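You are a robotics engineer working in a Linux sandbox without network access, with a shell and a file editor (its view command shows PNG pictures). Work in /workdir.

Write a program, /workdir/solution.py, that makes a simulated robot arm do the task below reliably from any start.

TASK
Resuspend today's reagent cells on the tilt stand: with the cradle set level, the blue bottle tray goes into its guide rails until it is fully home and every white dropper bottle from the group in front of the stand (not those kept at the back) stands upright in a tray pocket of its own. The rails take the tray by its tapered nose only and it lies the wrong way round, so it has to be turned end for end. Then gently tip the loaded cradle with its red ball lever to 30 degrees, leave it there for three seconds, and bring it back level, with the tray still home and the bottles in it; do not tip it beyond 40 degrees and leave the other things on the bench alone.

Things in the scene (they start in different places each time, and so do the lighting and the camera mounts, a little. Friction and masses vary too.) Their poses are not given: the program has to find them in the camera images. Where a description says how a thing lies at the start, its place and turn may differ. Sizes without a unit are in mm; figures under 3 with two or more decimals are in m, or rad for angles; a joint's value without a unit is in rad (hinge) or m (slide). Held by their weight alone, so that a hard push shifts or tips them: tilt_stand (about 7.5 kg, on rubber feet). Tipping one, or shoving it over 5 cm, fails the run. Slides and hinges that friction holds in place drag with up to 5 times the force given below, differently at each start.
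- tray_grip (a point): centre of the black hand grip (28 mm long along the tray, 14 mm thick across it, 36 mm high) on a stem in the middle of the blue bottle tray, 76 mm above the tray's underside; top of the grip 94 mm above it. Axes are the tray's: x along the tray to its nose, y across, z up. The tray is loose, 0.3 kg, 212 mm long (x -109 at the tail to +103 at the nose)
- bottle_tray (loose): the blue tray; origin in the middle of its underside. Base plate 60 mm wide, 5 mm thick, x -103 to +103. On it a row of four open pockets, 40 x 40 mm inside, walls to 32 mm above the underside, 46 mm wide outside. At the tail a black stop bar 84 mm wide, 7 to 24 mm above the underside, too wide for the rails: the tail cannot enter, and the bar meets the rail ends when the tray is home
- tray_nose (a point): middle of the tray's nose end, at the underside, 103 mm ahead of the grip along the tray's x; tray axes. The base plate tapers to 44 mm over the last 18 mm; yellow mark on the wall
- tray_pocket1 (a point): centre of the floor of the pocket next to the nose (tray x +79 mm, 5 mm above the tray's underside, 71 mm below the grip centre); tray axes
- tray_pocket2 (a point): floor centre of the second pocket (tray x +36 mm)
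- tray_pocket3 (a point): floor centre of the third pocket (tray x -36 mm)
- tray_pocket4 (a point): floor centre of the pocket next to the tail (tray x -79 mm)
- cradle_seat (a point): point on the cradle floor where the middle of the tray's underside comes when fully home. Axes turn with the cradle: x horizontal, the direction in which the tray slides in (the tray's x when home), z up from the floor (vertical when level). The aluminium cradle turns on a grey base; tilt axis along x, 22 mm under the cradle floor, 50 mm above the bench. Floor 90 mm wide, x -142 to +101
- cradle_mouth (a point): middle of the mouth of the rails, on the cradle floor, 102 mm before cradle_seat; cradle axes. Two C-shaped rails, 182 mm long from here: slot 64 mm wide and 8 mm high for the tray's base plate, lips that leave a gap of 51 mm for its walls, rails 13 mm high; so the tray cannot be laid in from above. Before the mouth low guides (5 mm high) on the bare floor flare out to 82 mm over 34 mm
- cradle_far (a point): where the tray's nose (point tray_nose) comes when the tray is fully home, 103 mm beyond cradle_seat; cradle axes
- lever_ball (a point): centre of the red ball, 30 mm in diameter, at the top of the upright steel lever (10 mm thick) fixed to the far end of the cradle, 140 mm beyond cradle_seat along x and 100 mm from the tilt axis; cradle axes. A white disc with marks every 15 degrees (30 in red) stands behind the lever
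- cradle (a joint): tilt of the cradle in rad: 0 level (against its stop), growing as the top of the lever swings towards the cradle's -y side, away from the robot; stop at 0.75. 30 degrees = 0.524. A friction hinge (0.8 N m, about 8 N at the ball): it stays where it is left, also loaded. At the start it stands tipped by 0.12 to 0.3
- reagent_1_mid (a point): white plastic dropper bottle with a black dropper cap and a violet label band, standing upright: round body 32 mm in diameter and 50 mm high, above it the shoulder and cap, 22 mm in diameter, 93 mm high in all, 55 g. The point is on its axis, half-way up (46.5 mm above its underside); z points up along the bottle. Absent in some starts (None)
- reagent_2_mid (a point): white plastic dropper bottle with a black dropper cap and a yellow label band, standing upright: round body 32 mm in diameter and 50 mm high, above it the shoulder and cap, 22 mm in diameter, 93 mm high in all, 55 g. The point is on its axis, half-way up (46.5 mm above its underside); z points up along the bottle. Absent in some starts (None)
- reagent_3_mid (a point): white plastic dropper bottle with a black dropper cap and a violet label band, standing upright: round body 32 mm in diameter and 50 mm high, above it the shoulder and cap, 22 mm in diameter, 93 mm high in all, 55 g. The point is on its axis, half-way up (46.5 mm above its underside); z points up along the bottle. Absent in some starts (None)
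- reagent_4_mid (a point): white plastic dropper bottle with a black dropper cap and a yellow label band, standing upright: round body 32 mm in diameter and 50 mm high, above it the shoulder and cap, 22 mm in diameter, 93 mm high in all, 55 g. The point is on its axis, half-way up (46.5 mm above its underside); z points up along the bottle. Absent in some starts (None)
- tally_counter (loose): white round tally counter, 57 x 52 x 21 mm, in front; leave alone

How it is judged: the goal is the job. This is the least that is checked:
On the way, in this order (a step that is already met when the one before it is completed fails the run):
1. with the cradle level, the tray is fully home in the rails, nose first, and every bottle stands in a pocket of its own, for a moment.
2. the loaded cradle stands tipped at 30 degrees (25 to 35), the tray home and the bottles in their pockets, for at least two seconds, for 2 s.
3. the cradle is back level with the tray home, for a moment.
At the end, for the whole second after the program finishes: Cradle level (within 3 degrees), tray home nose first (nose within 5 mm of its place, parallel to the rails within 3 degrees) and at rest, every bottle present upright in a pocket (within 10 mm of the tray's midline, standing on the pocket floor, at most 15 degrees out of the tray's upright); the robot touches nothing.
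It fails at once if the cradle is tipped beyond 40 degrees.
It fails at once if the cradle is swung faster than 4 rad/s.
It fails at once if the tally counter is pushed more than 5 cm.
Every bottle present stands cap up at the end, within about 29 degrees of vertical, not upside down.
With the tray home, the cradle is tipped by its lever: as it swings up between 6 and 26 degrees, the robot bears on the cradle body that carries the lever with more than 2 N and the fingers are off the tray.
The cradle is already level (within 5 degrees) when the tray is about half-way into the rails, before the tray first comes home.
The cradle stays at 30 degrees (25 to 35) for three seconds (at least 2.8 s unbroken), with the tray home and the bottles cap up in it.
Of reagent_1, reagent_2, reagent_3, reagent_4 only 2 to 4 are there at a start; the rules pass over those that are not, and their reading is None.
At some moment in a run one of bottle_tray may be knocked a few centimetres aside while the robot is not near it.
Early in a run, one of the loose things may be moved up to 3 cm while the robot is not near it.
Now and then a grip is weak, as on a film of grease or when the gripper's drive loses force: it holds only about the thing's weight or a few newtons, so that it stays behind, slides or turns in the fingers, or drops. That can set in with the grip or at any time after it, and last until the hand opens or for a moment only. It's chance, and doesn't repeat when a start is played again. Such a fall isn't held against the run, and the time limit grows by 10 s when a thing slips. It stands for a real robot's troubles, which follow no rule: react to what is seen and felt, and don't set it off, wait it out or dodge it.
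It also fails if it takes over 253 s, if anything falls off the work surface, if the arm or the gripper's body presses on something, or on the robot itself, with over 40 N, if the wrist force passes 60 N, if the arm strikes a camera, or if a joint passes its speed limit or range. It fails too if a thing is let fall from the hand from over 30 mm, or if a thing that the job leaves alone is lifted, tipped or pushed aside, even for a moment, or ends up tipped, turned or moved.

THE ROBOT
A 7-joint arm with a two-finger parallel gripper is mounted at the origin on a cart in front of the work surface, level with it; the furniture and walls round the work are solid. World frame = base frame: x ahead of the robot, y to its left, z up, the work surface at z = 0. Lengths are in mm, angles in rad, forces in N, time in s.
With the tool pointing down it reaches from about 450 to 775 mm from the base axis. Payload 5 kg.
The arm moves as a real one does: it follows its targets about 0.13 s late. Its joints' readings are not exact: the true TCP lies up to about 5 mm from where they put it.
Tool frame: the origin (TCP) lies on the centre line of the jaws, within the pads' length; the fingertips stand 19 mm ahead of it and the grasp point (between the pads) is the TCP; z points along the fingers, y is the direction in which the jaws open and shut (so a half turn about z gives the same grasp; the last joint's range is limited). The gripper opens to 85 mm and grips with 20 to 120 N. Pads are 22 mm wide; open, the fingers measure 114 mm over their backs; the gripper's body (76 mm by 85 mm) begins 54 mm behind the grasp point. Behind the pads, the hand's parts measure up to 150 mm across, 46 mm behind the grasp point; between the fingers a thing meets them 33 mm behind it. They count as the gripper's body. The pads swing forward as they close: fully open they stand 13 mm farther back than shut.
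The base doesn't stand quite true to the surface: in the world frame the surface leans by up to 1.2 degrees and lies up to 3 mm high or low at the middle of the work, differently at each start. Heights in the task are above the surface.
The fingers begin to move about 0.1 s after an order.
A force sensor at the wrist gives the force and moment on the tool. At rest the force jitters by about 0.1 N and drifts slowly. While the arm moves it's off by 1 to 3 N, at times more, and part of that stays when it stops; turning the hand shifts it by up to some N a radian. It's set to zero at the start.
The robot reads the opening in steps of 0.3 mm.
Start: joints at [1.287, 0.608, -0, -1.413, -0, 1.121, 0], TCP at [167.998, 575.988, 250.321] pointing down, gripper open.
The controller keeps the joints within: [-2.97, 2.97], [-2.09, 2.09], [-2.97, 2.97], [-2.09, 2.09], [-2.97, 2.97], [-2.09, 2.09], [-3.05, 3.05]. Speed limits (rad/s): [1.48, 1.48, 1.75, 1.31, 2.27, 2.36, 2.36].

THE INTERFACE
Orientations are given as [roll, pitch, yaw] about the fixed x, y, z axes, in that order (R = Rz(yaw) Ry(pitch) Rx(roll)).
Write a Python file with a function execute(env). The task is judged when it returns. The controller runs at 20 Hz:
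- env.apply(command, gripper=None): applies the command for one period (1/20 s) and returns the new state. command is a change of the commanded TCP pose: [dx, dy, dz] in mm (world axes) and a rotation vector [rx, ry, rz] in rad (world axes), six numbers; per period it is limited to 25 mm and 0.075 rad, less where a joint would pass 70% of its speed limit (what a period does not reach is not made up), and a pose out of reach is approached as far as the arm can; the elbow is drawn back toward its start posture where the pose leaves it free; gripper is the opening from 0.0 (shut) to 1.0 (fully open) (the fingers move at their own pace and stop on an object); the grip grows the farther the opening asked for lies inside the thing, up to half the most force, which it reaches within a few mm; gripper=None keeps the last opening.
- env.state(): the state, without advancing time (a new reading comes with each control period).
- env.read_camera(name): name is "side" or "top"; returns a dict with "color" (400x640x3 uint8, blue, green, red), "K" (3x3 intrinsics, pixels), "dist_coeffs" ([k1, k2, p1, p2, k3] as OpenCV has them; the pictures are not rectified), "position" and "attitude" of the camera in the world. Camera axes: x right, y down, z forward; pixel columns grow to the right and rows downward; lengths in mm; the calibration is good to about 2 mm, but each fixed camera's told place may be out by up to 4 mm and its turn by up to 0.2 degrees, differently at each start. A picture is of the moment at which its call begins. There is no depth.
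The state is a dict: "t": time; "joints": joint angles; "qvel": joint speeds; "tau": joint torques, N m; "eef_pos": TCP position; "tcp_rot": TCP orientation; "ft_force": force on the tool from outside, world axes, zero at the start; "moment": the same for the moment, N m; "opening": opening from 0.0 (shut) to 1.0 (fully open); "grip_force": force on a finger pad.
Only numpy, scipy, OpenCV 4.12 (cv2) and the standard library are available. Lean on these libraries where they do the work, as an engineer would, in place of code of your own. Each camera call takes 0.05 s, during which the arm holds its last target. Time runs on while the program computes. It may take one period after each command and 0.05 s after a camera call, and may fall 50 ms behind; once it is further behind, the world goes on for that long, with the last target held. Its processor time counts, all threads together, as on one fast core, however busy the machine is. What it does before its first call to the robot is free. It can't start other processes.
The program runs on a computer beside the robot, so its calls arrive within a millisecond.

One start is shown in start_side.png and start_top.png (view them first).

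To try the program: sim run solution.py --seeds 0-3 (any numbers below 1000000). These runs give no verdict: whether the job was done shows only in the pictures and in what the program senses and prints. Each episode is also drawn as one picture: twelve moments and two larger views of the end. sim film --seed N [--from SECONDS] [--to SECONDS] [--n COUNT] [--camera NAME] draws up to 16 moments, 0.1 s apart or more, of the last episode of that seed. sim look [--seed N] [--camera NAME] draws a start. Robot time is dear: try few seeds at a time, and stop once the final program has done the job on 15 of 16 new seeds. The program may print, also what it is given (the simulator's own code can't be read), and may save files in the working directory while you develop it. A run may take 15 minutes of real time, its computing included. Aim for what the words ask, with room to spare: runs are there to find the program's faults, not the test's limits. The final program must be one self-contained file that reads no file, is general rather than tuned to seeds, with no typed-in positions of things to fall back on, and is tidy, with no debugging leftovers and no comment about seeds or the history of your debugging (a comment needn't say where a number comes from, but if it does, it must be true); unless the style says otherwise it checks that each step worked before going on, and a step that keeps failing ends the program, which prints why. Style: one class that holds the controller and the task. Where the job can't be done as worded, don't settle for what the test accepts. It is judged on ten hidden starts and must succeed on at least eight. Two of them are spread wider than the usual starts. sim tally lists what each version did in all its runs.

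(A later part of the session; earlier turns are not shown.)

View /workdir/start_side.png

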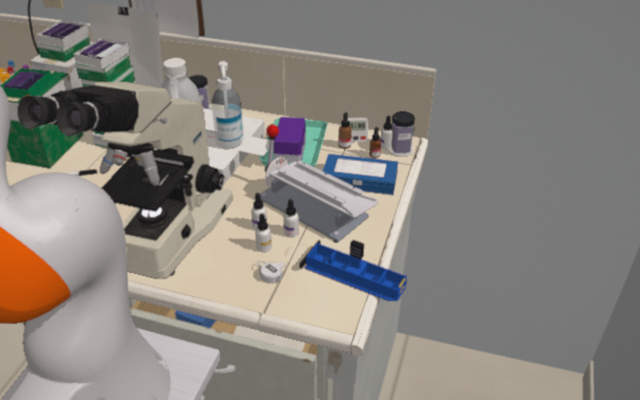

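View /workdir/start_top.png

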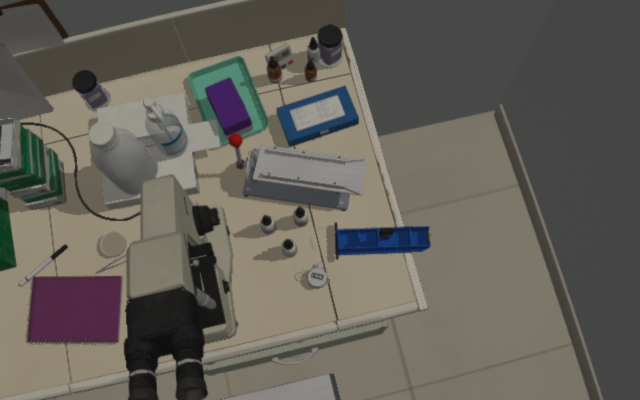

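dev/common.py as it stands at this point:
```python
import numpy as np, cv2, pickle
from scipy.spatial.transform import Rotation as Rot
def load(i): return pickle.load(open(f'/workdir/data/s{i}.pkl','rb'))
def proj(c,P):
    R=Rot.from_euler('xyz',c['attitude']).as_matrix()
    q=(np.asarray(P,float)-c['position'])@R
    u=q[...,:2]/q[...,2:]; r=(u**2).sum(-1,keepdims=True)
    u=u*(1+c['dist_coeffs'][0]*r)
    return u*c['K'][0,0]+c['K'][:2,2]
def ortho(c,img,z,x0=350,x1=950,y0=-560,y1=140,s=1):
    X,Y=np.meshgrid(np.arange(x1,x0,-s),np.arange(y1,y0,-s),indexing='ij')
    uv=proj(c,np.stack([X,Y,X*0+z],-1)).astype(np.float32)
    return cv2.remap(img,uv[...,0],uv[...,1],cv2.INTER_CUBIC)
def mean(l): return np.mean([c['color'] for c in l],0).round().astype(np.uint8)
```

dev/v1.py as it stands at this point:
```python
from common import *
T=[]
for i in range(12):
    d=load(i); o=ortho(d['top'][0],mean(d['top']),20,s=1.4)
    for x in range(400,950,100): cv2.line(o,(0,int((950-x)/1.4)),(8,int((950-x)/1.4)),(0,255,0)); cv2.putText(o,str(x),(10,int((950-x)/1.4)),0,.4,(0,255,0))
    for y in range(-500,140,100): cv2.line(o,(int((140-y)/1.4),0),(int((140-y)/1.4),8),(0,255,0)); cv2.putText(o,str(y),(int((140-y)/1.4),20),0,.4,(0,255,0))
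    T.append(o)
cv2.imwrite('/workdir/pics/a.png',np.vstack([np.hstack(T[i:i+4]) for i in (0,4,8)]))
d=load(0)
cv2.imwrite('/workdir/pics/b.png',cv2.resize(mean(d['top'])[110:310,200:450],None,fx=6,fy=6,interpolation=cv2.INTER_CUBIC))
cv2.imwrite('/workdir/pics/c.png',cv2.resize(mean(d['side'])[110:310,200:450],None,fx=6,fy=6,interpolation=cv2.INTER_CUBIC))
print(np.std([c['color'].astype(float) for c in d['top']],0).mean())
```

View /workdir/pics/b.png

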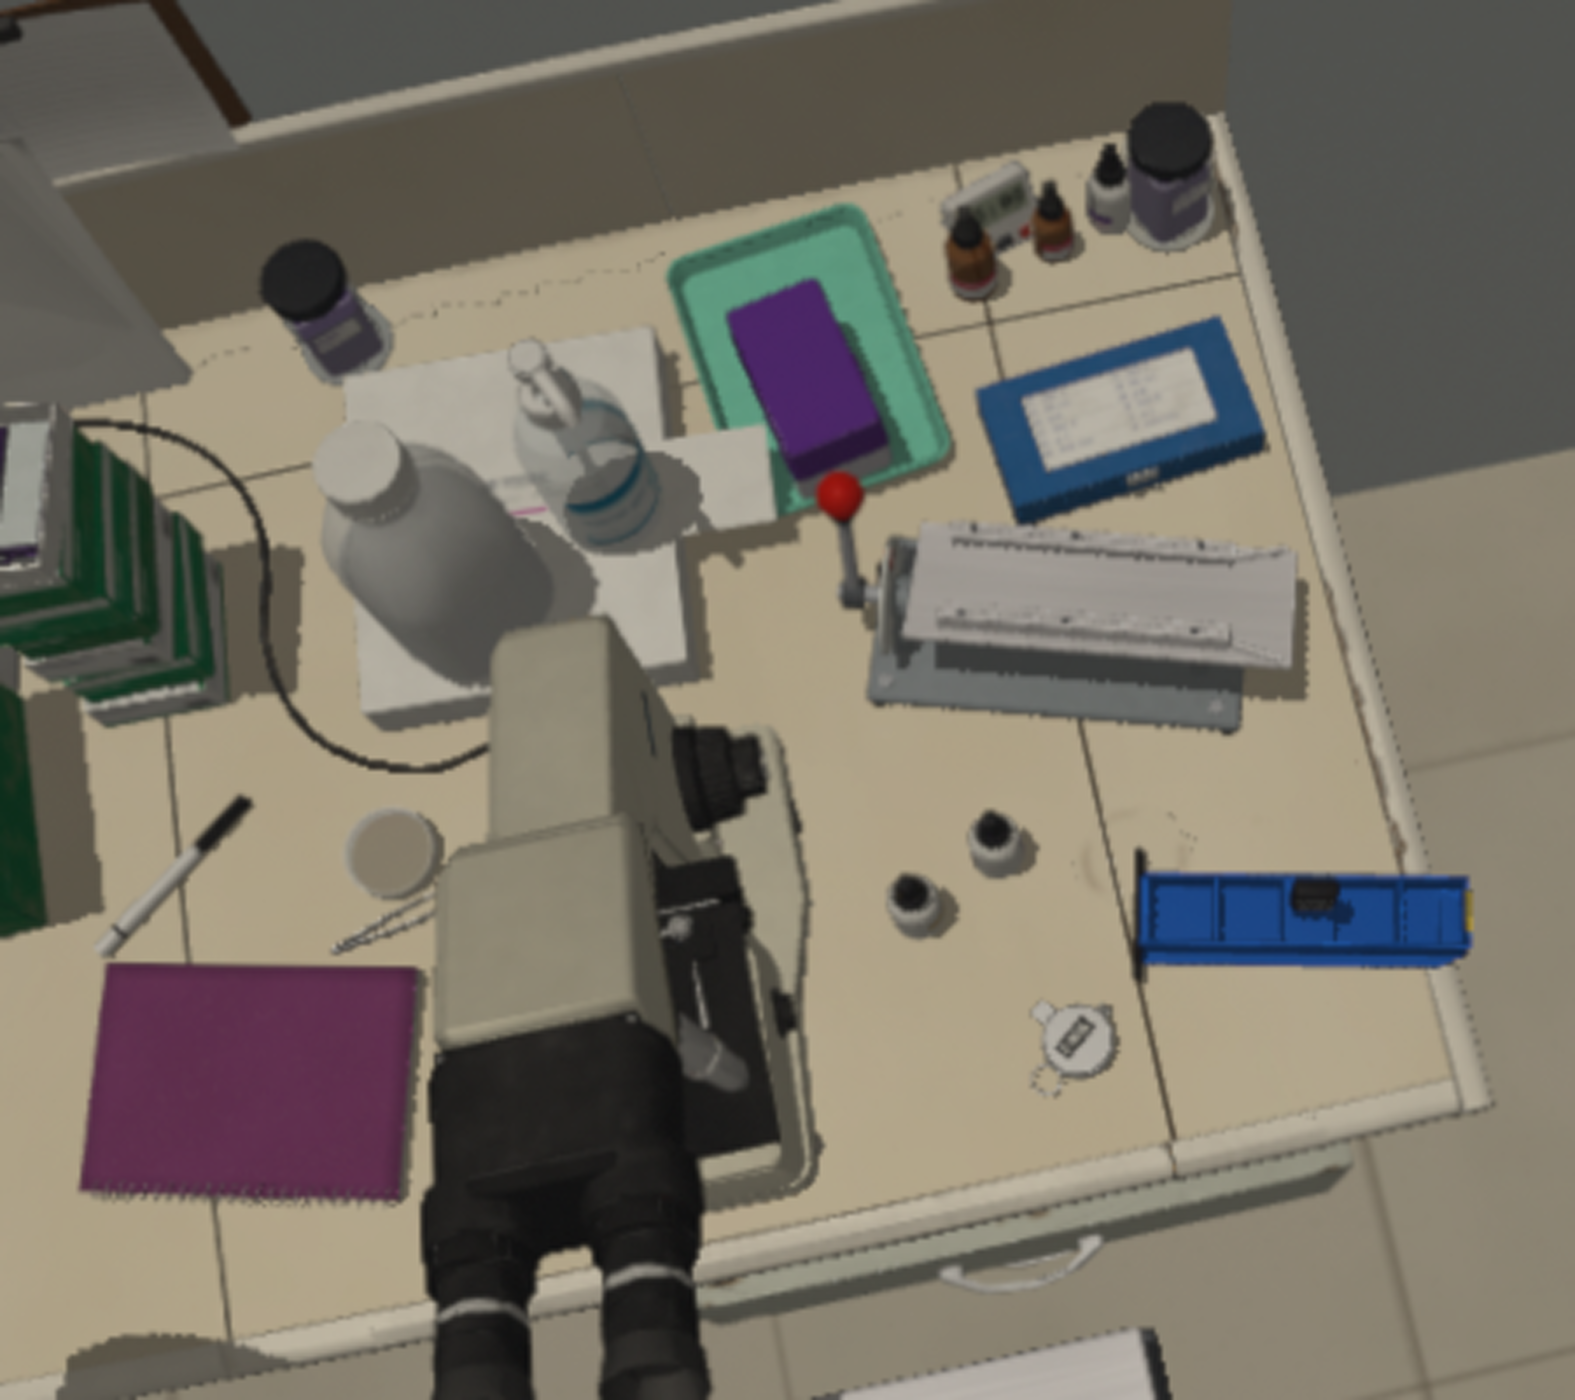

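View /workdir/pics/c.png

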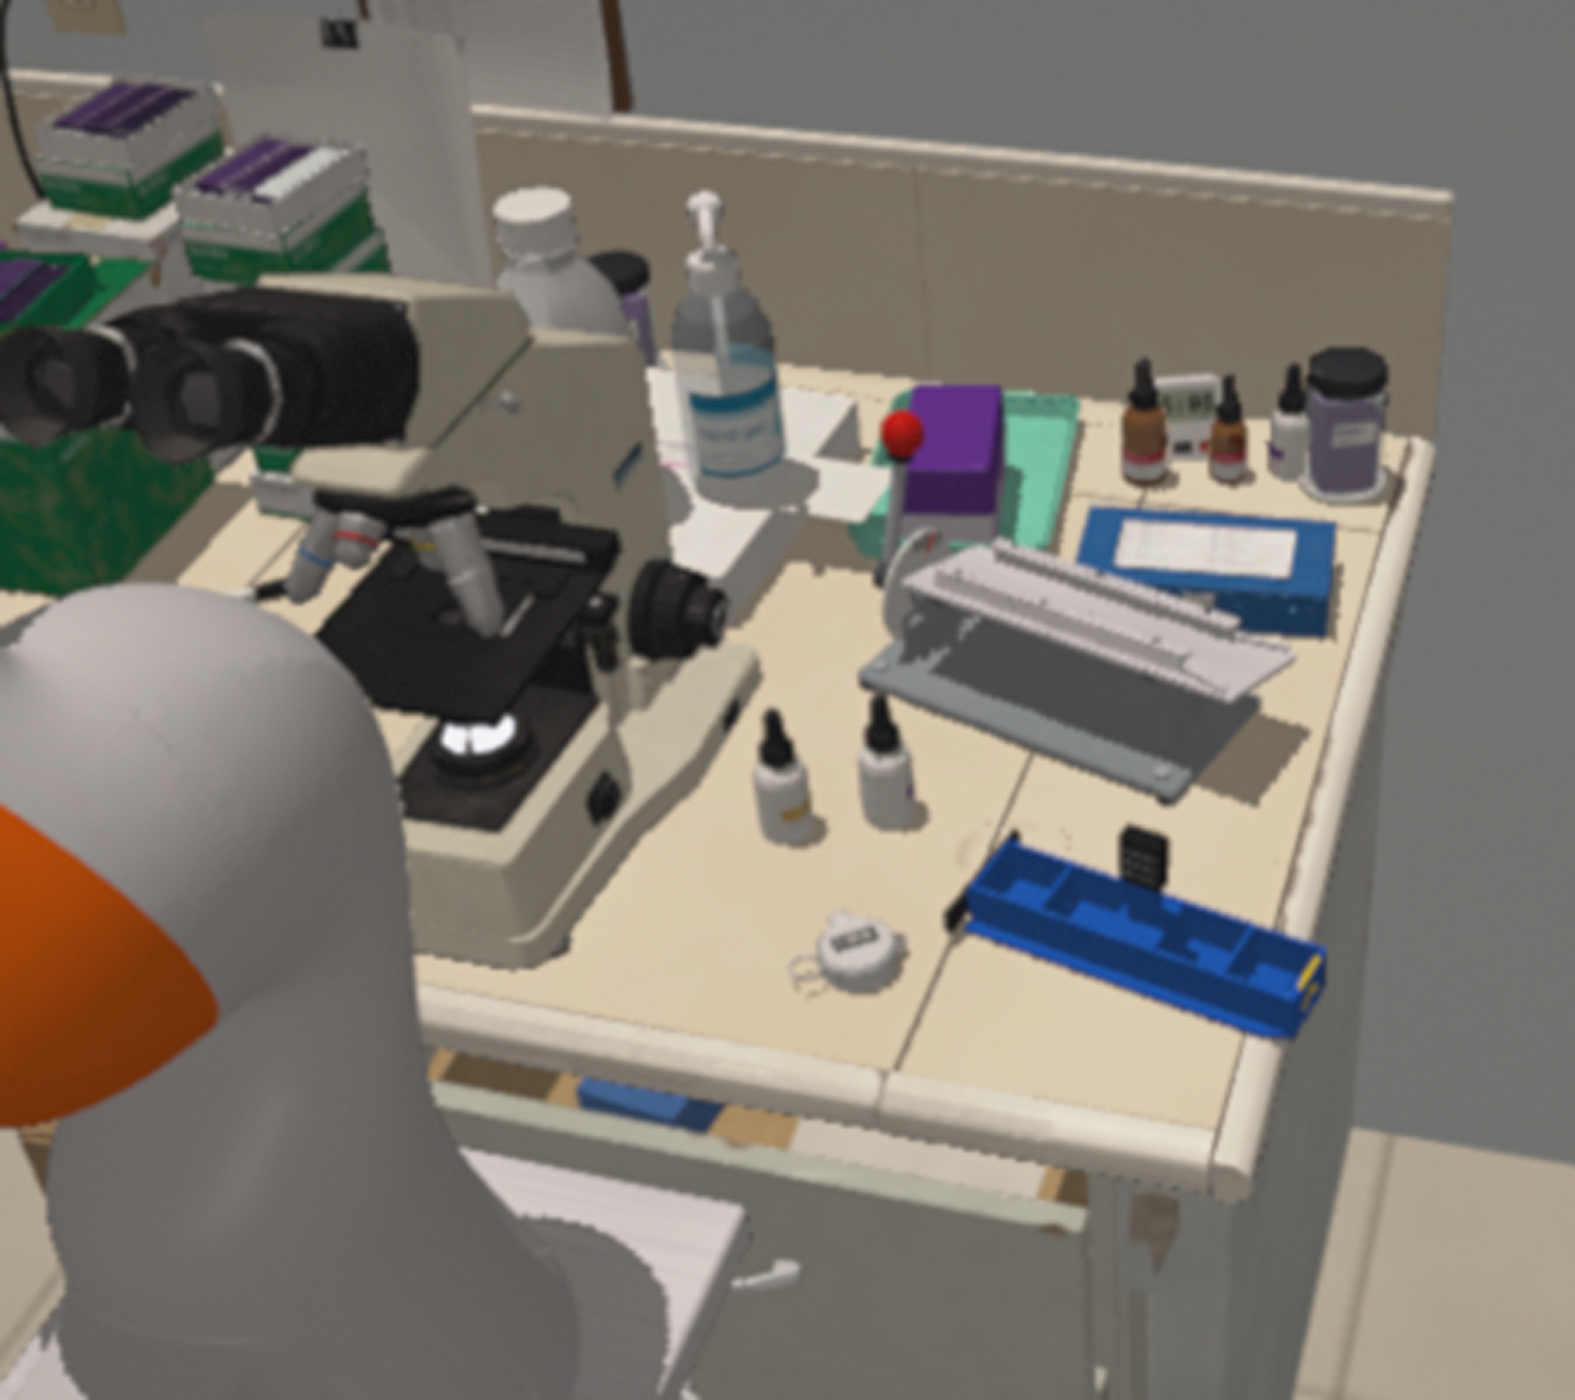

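```bash
cd /workdir/dev; cat >> common.py <<'E'
def ray(c,uv):
    n=cv2.undistortPoints(np.array([[uv]],float),c['K'],c['dist_coeffs'])[0,0]
    d=Rot.from_euler('xyz',c['attitude']).apply([*n,1]); return d/np.linalg.norm(d)
def tri(d,ut,us):
    A=0;b=0
    for n,uv in (('top',ut),('side',us)):
        c=d[n][0]; r=ray(c,uv); M=np.eye(3)-np.outer(r,r); A=A+M; b=b+M@c['position']
    P=np.linalg.solve(A,b); return P.round(1), (proj(d['top'][0],P)-ut).round(1)
E
cat > v3.py <<'E'
from common import *
d=load(0)
f=lambda p:(np.array(p)+.5)/3.5-.5
for n,a,b in [('head corner',(632,1018),(398,308)),('ring top',(650,1270),(240,342)),('arm back',(605,620),(630,338)),('sanit',(527,357),(704,203)),('big',(357,462),(533,205)),('knob',(762,765),(718,612)),('stage',(778,1143),(508,712)),('stage2',(735,858),(617,535)),('benchcorner',(1455,1085),(1212,1135)),('seam',(1168,1135),(893,1070)),('seam2',(988,322),(1137,500)),('boxes',(55,405),(365,150))]:
    print(n,*tri(d,f(a),f(b)))
f=lambda p:(np.array(p)+.5)/6-.5+[200,110]
P={}
for n,a,b in [('ball',(240,189),(347,83)),('fl_near_mouth',(1012,484),(908,540)),('fl_far_mouth',(1023,287),(1022,462)),('fl_near_end',(348,430),(347,337)),('screwL',(318,505),(311,479)),('screwR',(884,550),(792,661)),('baseR',(925,585),(812,695)),('baseL',(288,530),(274,490)),('rs1',(447,389),(441,320)),('rs2',(627,403),(586,372)),('rs3',(847,420),(782,436)),('tip',(497,738),(308,535)),('tip2',(354,845),(123,562)),('cap',(502,768),(312,600)),('grip',(1055,858),(762,765)),('hub',(260,358),(315,325))]:
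    P[n],e=tri(d,f(a),f(b));print(n,P[n],e)
x=P['screwL']-P['screwR']; yaw=np.arctan2(x[1],x[0]); print(np.degrees(yaw))
R=Rot.from_euler('z',yaw)
o=(P['fl_near_mouth']+P['fl_far_mouth'])/2; o[2]=0
for n in P: print(n,(R.inv().apply(P[n]-o)+[-142,0,0]).round(1))
E
python3 v3.py
```

```text
head corner [318.4  33.2 407.6] [-1.   0.9]
ring top [202.1  34.8 453.6] [-1.7  1.7]
arm back [572.8  47.5 249.5] [-1.5  1.2]
sanit [738.6  66.8 258.4] [-1.   0.9]
big [689.5 166.7 272.2] [-0.8  0.7]
knob [525.9  -4.6  83.7] [-0.8  0.7]
stage [283.7   6.9 189.1] [ 0.9 -0.9]
stage2 [438.8   5.7 199.1] [-1.1  1. ]
benchcorner [ 250.9 -382.    -4.5] [-1.1  0.8]
seam [ 261.7 -200.2   -9.5] [-0.8  0.7]
seam2 [ 838.3 -201.4   -6.4] [-1.3  1. ]
boxes [778.5 346.5 257.9] [-0.4  0.3]
ball [665.8 -86.6 141.2] [-1.   0.8]
fl_near_mouth [ 517.7 -336.1   74.6] [-1.2  0.9]
fl_far_mouth [ 600.  -362.    51.8] [-1.1  0.9]
fl_near_end [ 592.1 -104.8   75.9] [-0.8  0.7]
screwL [590.4 -84.7   6.7] [-0.8  0.7]
screwR [ 524.5 -291.7    5.8] [-1.   0.8]
baseR [ 507.2 -303.4    6.2] [-1.1  0.9]
baseL [584.  -71.4   4. ] [-0.8  0.7]
rs1 [ 594.8 -142.7   87.6] [-1.2  0.9]
rs2 [ 574.6 -205.    87.4] [-1.4  1.1]
rs3 [ 551.3 -282.6   86.9] [-0.9  0.7]
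tip [ 462.7 -134.5   85.9] [-1.1  0.9]
tip2 [435.4 -76.9  85.8] [-1.3  1.2]
cap [ 458.9 -134.1   59.5] [-0.8  0.7]
grip [ 376.5 -316.6   88.4] [-0.9  0.7]
hub [638.5 -75.1  45.6] [-1.3  1.1]
72.34073642186166
ball [140.5 -22.3 141.2]
fl_near_mouth [-142.1   43.1   74.6]
fl_far_mouth [-141.9  -43.1   51.8]
fl_near_end [100.8  42.4  75.9]
screwL [119.5  50.1   6.7]
screwR [-97.8  50.1   5.8]
baseR [-114.2   63.1    6.2]
baseL [130.2  60.3   4. ]
rs1 [65.5 28.3 87.6]
rs2 [ 0.  28.7 87.4]
rs3 [-81.   27.4  86.9]
tip [ 33.3 156.7  85.9]
tip2 [ 79.9 200.2  85.8]
cap [ 32.5 160.4  59.5]
grip [-166.4  183.6   88.4]
hub [143.2   7.2  45.6]
```

```bash
cd /workdir; cat > dev/e1.py <<'E'
import numpy as np, pickle
from scipy.spatial.transform import Rotation as Rot
np.set_printoptions(precision=2,suppress=True,linewidth=200)
def down(yaw): return Rot.from_euler('xyz',[np.pi,0,yaw])
def execute(env):
    s=env.state(); P=s['eef_pos'].copy(); R=Rot.from_euler('xyz',s['tcp_rot']); log=[]; pics={}
    def step(p,r,g=None):
        nonlocal P,R,s
        s=env.apply(np.r_[p-P,(r*R.inv()).as_rotvec()],g); P=np.array(p,float);R=r
        log.append(dict(s,cmd=P.copy(),cr=R.as_rotvec()))
    def move(p,r,v=200,g=None,wait=8):
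        p0,r0=P.copy(),R; w=(r*r0.inv()).as_rotvec()
        n=int(max(np.linalg.norm(p-p0)/v,np.linalg.norm(w)/.7,.4)*20)+1
        for i in range(1,n+1):
            u=i/n; u=u*u*(3-2*u); step(p0+(p-p0)*u,Rot.from_rotvec(w*u)*r0,g)
        for i in range(wait): step(P,R)
        print(round(s['t'],1),P,s['eef_pos']-P,s['joints'],s['ft_force'],s['moment'])
    def snap(k): pics[k]={n:[env.read_camera(n)] for n in('top','side')}
    pol=lambda r,a,z:np.array([r*np.cos(a),r*np.sin(a),z])
    try:
        move(pol(500,1.287,520),down(1.287))
        for a in (.8,.3,-.2,-.7): move(pol(500,a,520),down(a),wait=0)
        move(P,R,wait=30); snap('a')
        move(pol(560,-.7,250),down(-.3),wait=30); snap('b')
        move(P,down(1.3),wait=30)
        move(P,down(-.3),wait=0)
        move(P,down(-2.5),wait=30)
        move(P,down(-1.88),wait=0)
        move(np.array([575,-300,120.]),down(-1.88),g=0.); snap('c')
        move(np.array([575,-300,95.]),down(-1.88))
        f0=s['ft_force'].copy()
        for i in range(120):
            step(P+[0,0,-.25],R)
            if s['ft_force'][2]-f0[2]>4: break
        for i in range(10): step(P,R)
        for l in log[-20:]: print(l['cmd'],l['eef_pos'],l['ft_force'],l['moment'],l['opening'],l['grip_force'])
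        move(np.array([575,-300,220.]),down(-1.88))
    finally:
        pickle.dump((log,pics),open('/workdir/data/e1.pkl','wb'))
E
sim run dev/e1.py --seeds 0
```

```text
seed 0: ran (28.95 s)
  peaks (forces smoothed over 0.04 s; joint_speed as a share of its limit): {'wrist_N': 41.75, 'joint_speed': 0.42}
  printed:
    1.9 [140. 480. 520.] [ 0.    0.01 -0.02] [ 1.29  0.24  0.   -1.24 -0.    1.65 -0.  ] [ 0.27  0.62 -0.58] [ 0.   -0.01 -0.  ]
    3.1 [348.35 358.68 520.  ] [-6.84  4.07 -0.02] [ 0.95  0.24 -0.18 -1.25  0.04  1.65 -0.04] [ 2.16 -0.29  0.09] [-0.05 -0.1  -0.  ]
    4.3 [477.67 147.76 520.  ] [-4.22  7.06 -0.01] [ 0.55  0.25 -0.31 -1.25  0.07  1.65 -0.06] [ 1.5  -2.61 -1.02] [-0.12 -0.06 -0.01]
    5.6 [490.03 -99.33 520.  ] [-0.32  8.18 -0.01] [ 0.11  0.25 -0.39 -1.25  0.1   1.66 -0.08] [ 0.56 -2.52  0.21] [-0.11 -0.03 -0.02]
    6.8 [ 382.42 -322.11  520.  ] [ 3.64  7.33 -0.01] [-0.35  0.26 -0.44 -1.25  0.11  1.66 -0.09] [ 0.67 -3.19  0.37] [-0.14  0.01 -0.01]
    8.8 [ 382.42 -322.11  520.  ] [ 0.   -0.01 -0.01] [-0.53  0.25 -0.22 -1.24  0.05  1.65 -0.04] [ 0.77 -1.58 -0.2 ] [-0.06 -0.03 -0.01]
    11.8 [ 428.31 -360.76  250.  ] [ 0.   -0.   -0.01] [-0.67  0.52 -0.04 -1.55  0.02  1.07 -0.42] [ 0.91 -1.02  0.03] [-0.04 -0.03 -0.01]
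    15.7 [ 428.31 -360.76  250.  ] [ 0.   -0.01 -0.  ] [-0.79  0.53  0.13 -1.55 -0.07  1.07 -1.94] [-0.38 -0.07  0.  ] [-0.   -0.   -0.01]
    18.0 [ 428.31 -360.76  250.  ] [ 0.01 -0.   -0.01] [-0.57  0.53 -0.18 -1.55  0.1   1.07 -0.49] [ 0.86 -0.84  0.24] [-0.03 -0.04 -0.02]
    22.6 [ 428.31 -360.76  250.  ] [-0.   -0.01 -0.01] [-0.55  0.53 -0.21 -1.55  0.12  1.07  1.71] [-1.36 -1.59  0.18] [-0.06  0.04 -0.01]
    23.6 [ 428.31 -360.76  250.  ] [-0.01 -0.01 -0.01] [-0.67  0.52 -0.04 -1.55  0.02  1.07  1.2 ] [-0.25 -2.18 -0.  ] [-0.09  0.02 -0.02]
    25.0 [ 575. -300.  120.] [-0.03 -0.03 -0.  ] [-0.48  0.87 -0.   -1.31  0.    0.96  1.4 ] [-1.03 -2.19 -0.22] [-0.08  0.03 -0.02]
    25.9 [ 575. -300.   95.] [ 0.1  -0.09  0.87] [-0.48  0.91 -0.   -1.32  0.    0.92  1.4 ] [-7.94  1.46 27.58] [ 0.77  1.78 -0.03]
    [ 575. -300.   95.] [ 574.92 -299.96   96.27] [-3.16 -1.26 14.41] [ 0.17  0.67 -0.02] 0.0 6.974614430218935
    [ 575. -300.   95.] [ 575.02 -300.05   96.01] [-6.07  0.19 22.83] [ 0.55  1.33 -0.02] 0.0 10.058646351099014
    [ 575. -300.   95.] [ 575.07 -300.07   95.94] [-7.09  0.84 25.51] [ 0.67  1.58 -0.03] 0.0 11.150639411062002
    [ 575. -300.   95.] [ 575.09 -300.07   95.89] [-7.76  1.09 26.56] [ 0.73  1.69 -0.03] 0.0 11.64077547378838
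    [ 575. -300.   95.] [ 575.09 -300.09   95.88] [-7.83  1.24 27.14] [ 0.75  1.74 -0.03] 0.0 11.858207727782428
    [ 575. -300.   95.] [ 575.1  -300.09   95.88] [-7.93  1.48 27.43] [ 0.76  1.76 -0.04] 0.0 11.958419303409755
    [ 575. -300.   95.] [ 575.1  -300.09   95.87] [-7.94  1.46 27.58] [ 0.77  1.78 -0.03] 0.0 12.005176185630262
    [ 575.   -300.     94.75] [ 575.11 -300.09   95.87] [-7.95  1.45 27.78] [ 0.77  1.8  -0.03] 0.0 12.106083794496953
    [ 575.  -300.    94.5] [ 575.11 -300.09   95.81] [-8.48  1.63 29.92] [ 0.83  1.9  -0.02] 0.0 13.028962388634682
    [ 575.   -300.     94.25] [ 575.12 -300.1    95.72] [-9.28  1.92 33.46] [ 0.92  2.1  -0.03] 0.0 14.543076641857624
    [ 575.   -300.     94.25] [ 575.14 -300.12   95.63] [-10.16   2.17  36.78] [ 1.02  2.32 -0.03] 0.0 16.212150743231177
    [ 575.   -300.     94.25] [ 575.15 -300.13   95.57] [-10.94   2.49  38.76] [ 1.08  2.45 -0.03] 0.0 17.099821222946048
    [ 575.   -300.     94.25] [ 575.16 -300.13   95.55] [-10.91   2.79  39.71] [ 1.11  2.52 -0.03] 0.0 17.444915995001793
    [ 575.   -300.     94.25] [ 575.16 -300.13   95.54] [-11.11   2.87  39.77] [ 1.13  2.56 -0.03] 0.0 17.59058159776032
    [ 575.   -300.     94.25] [ 575.17 -300.13   95.54] [-11.18   2.83  40.14] [ 1.15  2.57 -0.02] 0.0 17.653734292834997
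    [ 575.   -300.     94.25] [ 575.17 -300.13   95.54] [-11.34   2.89  40.23] [ 1.15  2.57 -0.03] 0.0 17.683379156515002
    [ 575.   -300.     94.25] [ 575.17 -300.13   95.53] [-11.34   2.85  40.16] [ 1.15  2.58 -0.04] 0.0 17.696385299786925
    [ 575.   -300.     94.25] [ 575.17 -300.13   95.53] [-11.37   2.86  40.31] [ 1.15  2.58 -0.03] 0.0 17.703275782987475
    [ 575.   -300.     94.25] [ 575.16 -300.14   95.52] [-11.3    2.65  40.  ] [ 1.15  2.58 -0.03] 0.0 17.705896189436316
    [ 575.   -300.     94.25] [ 575.16 -300.14   95.53] [-11.41   2.74  40.17] [ 1.14  2.58 -0.03] 0.0 17.70789767615497
    27.6 [ 575. -300.  220.] [ 0.   -0.02 -0.03] [-0.48  0.75 -0.   -1.26  0.    1.14  1.4 ] [-0.73 -2.09  0.05] [-0.07  0.02 -0.02]
seed 0 drawn, picture: /workdir/pics/film_13_0.png
1 run
```

```bash
cd /workdir/dev; cat > v4.py <<'E'
from common import *
log,p=pickle.load(open('/workdir/data/e1.pkl','rb'))
cv2.imwrite('/workdir/pics/a.png',np.vstack([np.hstack([p[k][n][0]['color'] for k in 'abc']) for n in ('top','side')]))
E
python3 v4.py
```

View /workdir/pics/a.png

View /workdir/pics/film_13_0.png

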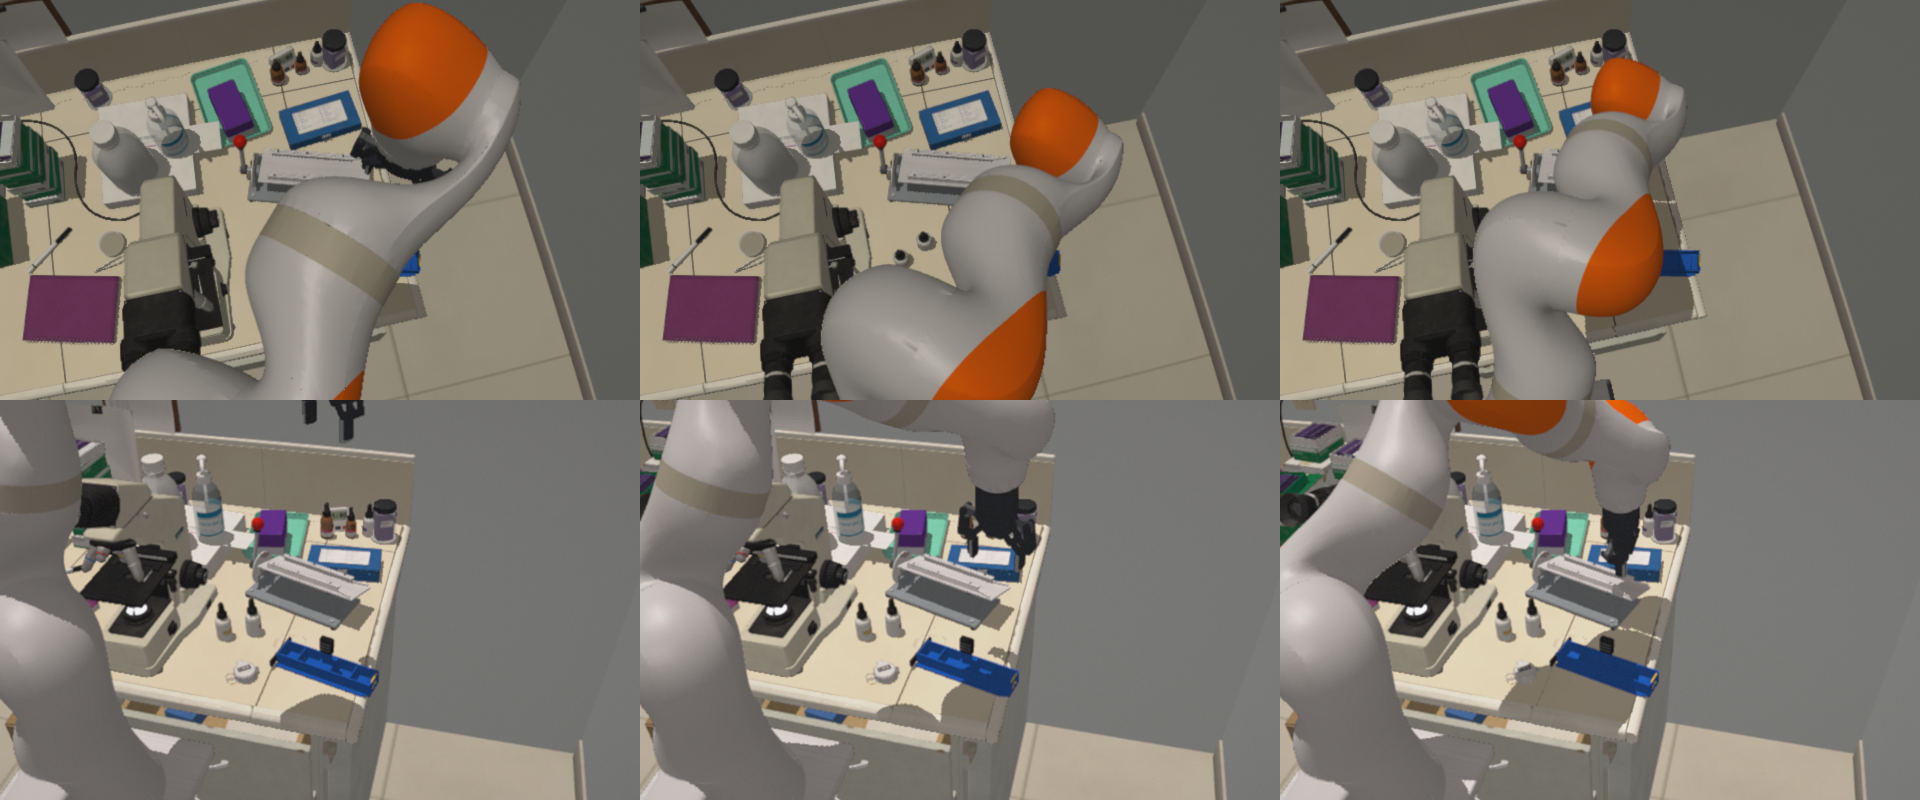

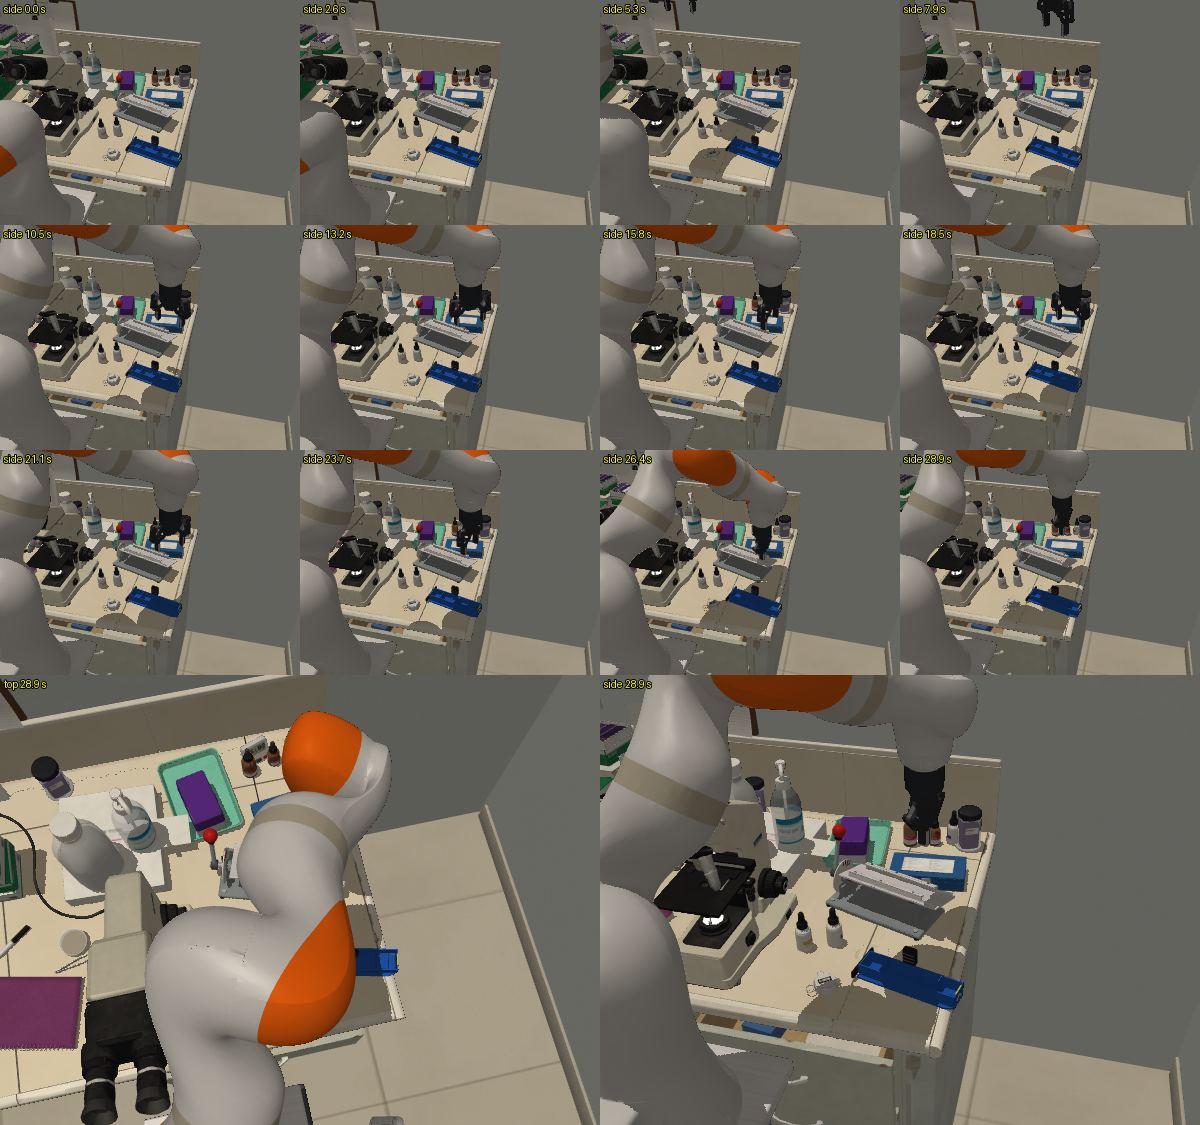

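```bash
cd /workdir; python3 - <<'E'
s=open('dev/e1.py').read()
a=s.index("        move(P,R,wait=30); snap('a')"); b=s.index("    finally")
s=s[:a]+'''        move(pol(560,-1.15,280),down(-1.88),wait=20); snap('a')
        move(np.array([620,-300,200.]),down(-1.88),wait=20)
        T=[]
        for i in range(260):
            step(P+[0,1,0],R); T.append(s['tau'])
            if i%15==14: print(P,s['eef_pos']-P,s['joints'][:3],np.mean(T[-5:],0)[:3])
            if i==200: snap('b')
            if i>25 and abs(np.mean(T[-2:],0)[0]-np.mean(T[-20:-8],0)[0])>2.5 and not 200<i<228: print('hit',P,np.array(T[-8:])[:,:3]);break
        snap('c')
'''+s[b:]
open('dev/e2.py','w').write(s)
E
sim run dev/e2.py --seeds 0; cd dev; python3 v4.py
cat > v5.py <<'E'
from common import *
T=[]
for i in (1,6,10):
    d=load(i); T.append(np.vstack([cv2.resize(mean(d['top'])[300:400,90:250],None,fx=4,fy=4,interpolation=cv2.INTER_CUBIC),cv2.resize(mean(d['side'])[40:160,0:160],None,fx=4,fy=4,interpolation=cv2.INTER_CUBIC)]))
cv2.imwrite('/workdir/pics/b.png',(255*(np.hstack(T)/255)**.6).astype(np.uint8))
E
python3 v5.py
```

View /workdir/pics/a.png

View /workdir/pics/b.png

```text
seed 0: stopped at 11.99 s: the arm or the gripper's body pressed on something with over 40 N (arm upper on microscope_c18) (11.99 s)
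  peaks (forces smoothed over 0.04 s; joint_speed as a share of its limit): {'wrist_N': 1.58, 'joint_speed': 0.34}
  printed:
    1.9 [140. 480. 520.] [ 0.    0.01 -0.02] [ 1.29  0.24  0.   -1.24 -0.    1.65 -0.  ] [ 0.27  0.62 -0.58] [ 0.   -0.01 -0.  ]
    3.1 [348.35 358.68 520.  ] [-6.84  4.07 -0.02] [ 0.95  0.24 -0.18 -1.25  0.04  1.65 -0.04] [ 2.16 -0.29  0.09] [-0.05 -0.1  -0.  ]
    4.3 [477.67 147.76 520.  ] [-4.22  7.06 -0.01] [ 0.55  0.25 -0.31 -1.25  0.07  1.65 -0.06] [ 1.5  -2.61 -1.02] [-0.12 -0.06 -0.01]
    5.6 [490.03 -99.33 520.  ] [-0.32  8.18 -0.01] [ 0.11  0.25 -0.39 -1.25  0.1   1.66 -0.08] [ 0.56 -2.52  0.21] [-0.11 -0.03 -0.02]
    6.8 [ 382.42 -322.11  520.  ] [ 3.64  7.33 -0.01] [-0.35  0.26 -0.44 -1.25  0.11  1.66 -0.09] [ 0.67 -3.19  0.37] [-0.14  0.01 -0.01]
    9.6 [ 228.75 -511.15  280.  ] [ 0.01 -0.   -0.01] [-0.93  0.51 -0.31 -1.52  0.16  1.14  0.61] [-0.61 -2.26  0.02] [-0.08  0.03 -0.03]
seed 0 drawn, picture: /workdir/pics/film_14_0.png
1 run
Traceback (most recent call last):
  File "/workdir/dev/v4.py", line 3, in <module>
    cv2.imwrite('/workdir/pics/a.png',np.vstack([np.hstack([p[k][n][0]['color'] for k in 'abc']) for n in ('top','side')]))
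                                                            ~^^^
KeyError: 'b'
```

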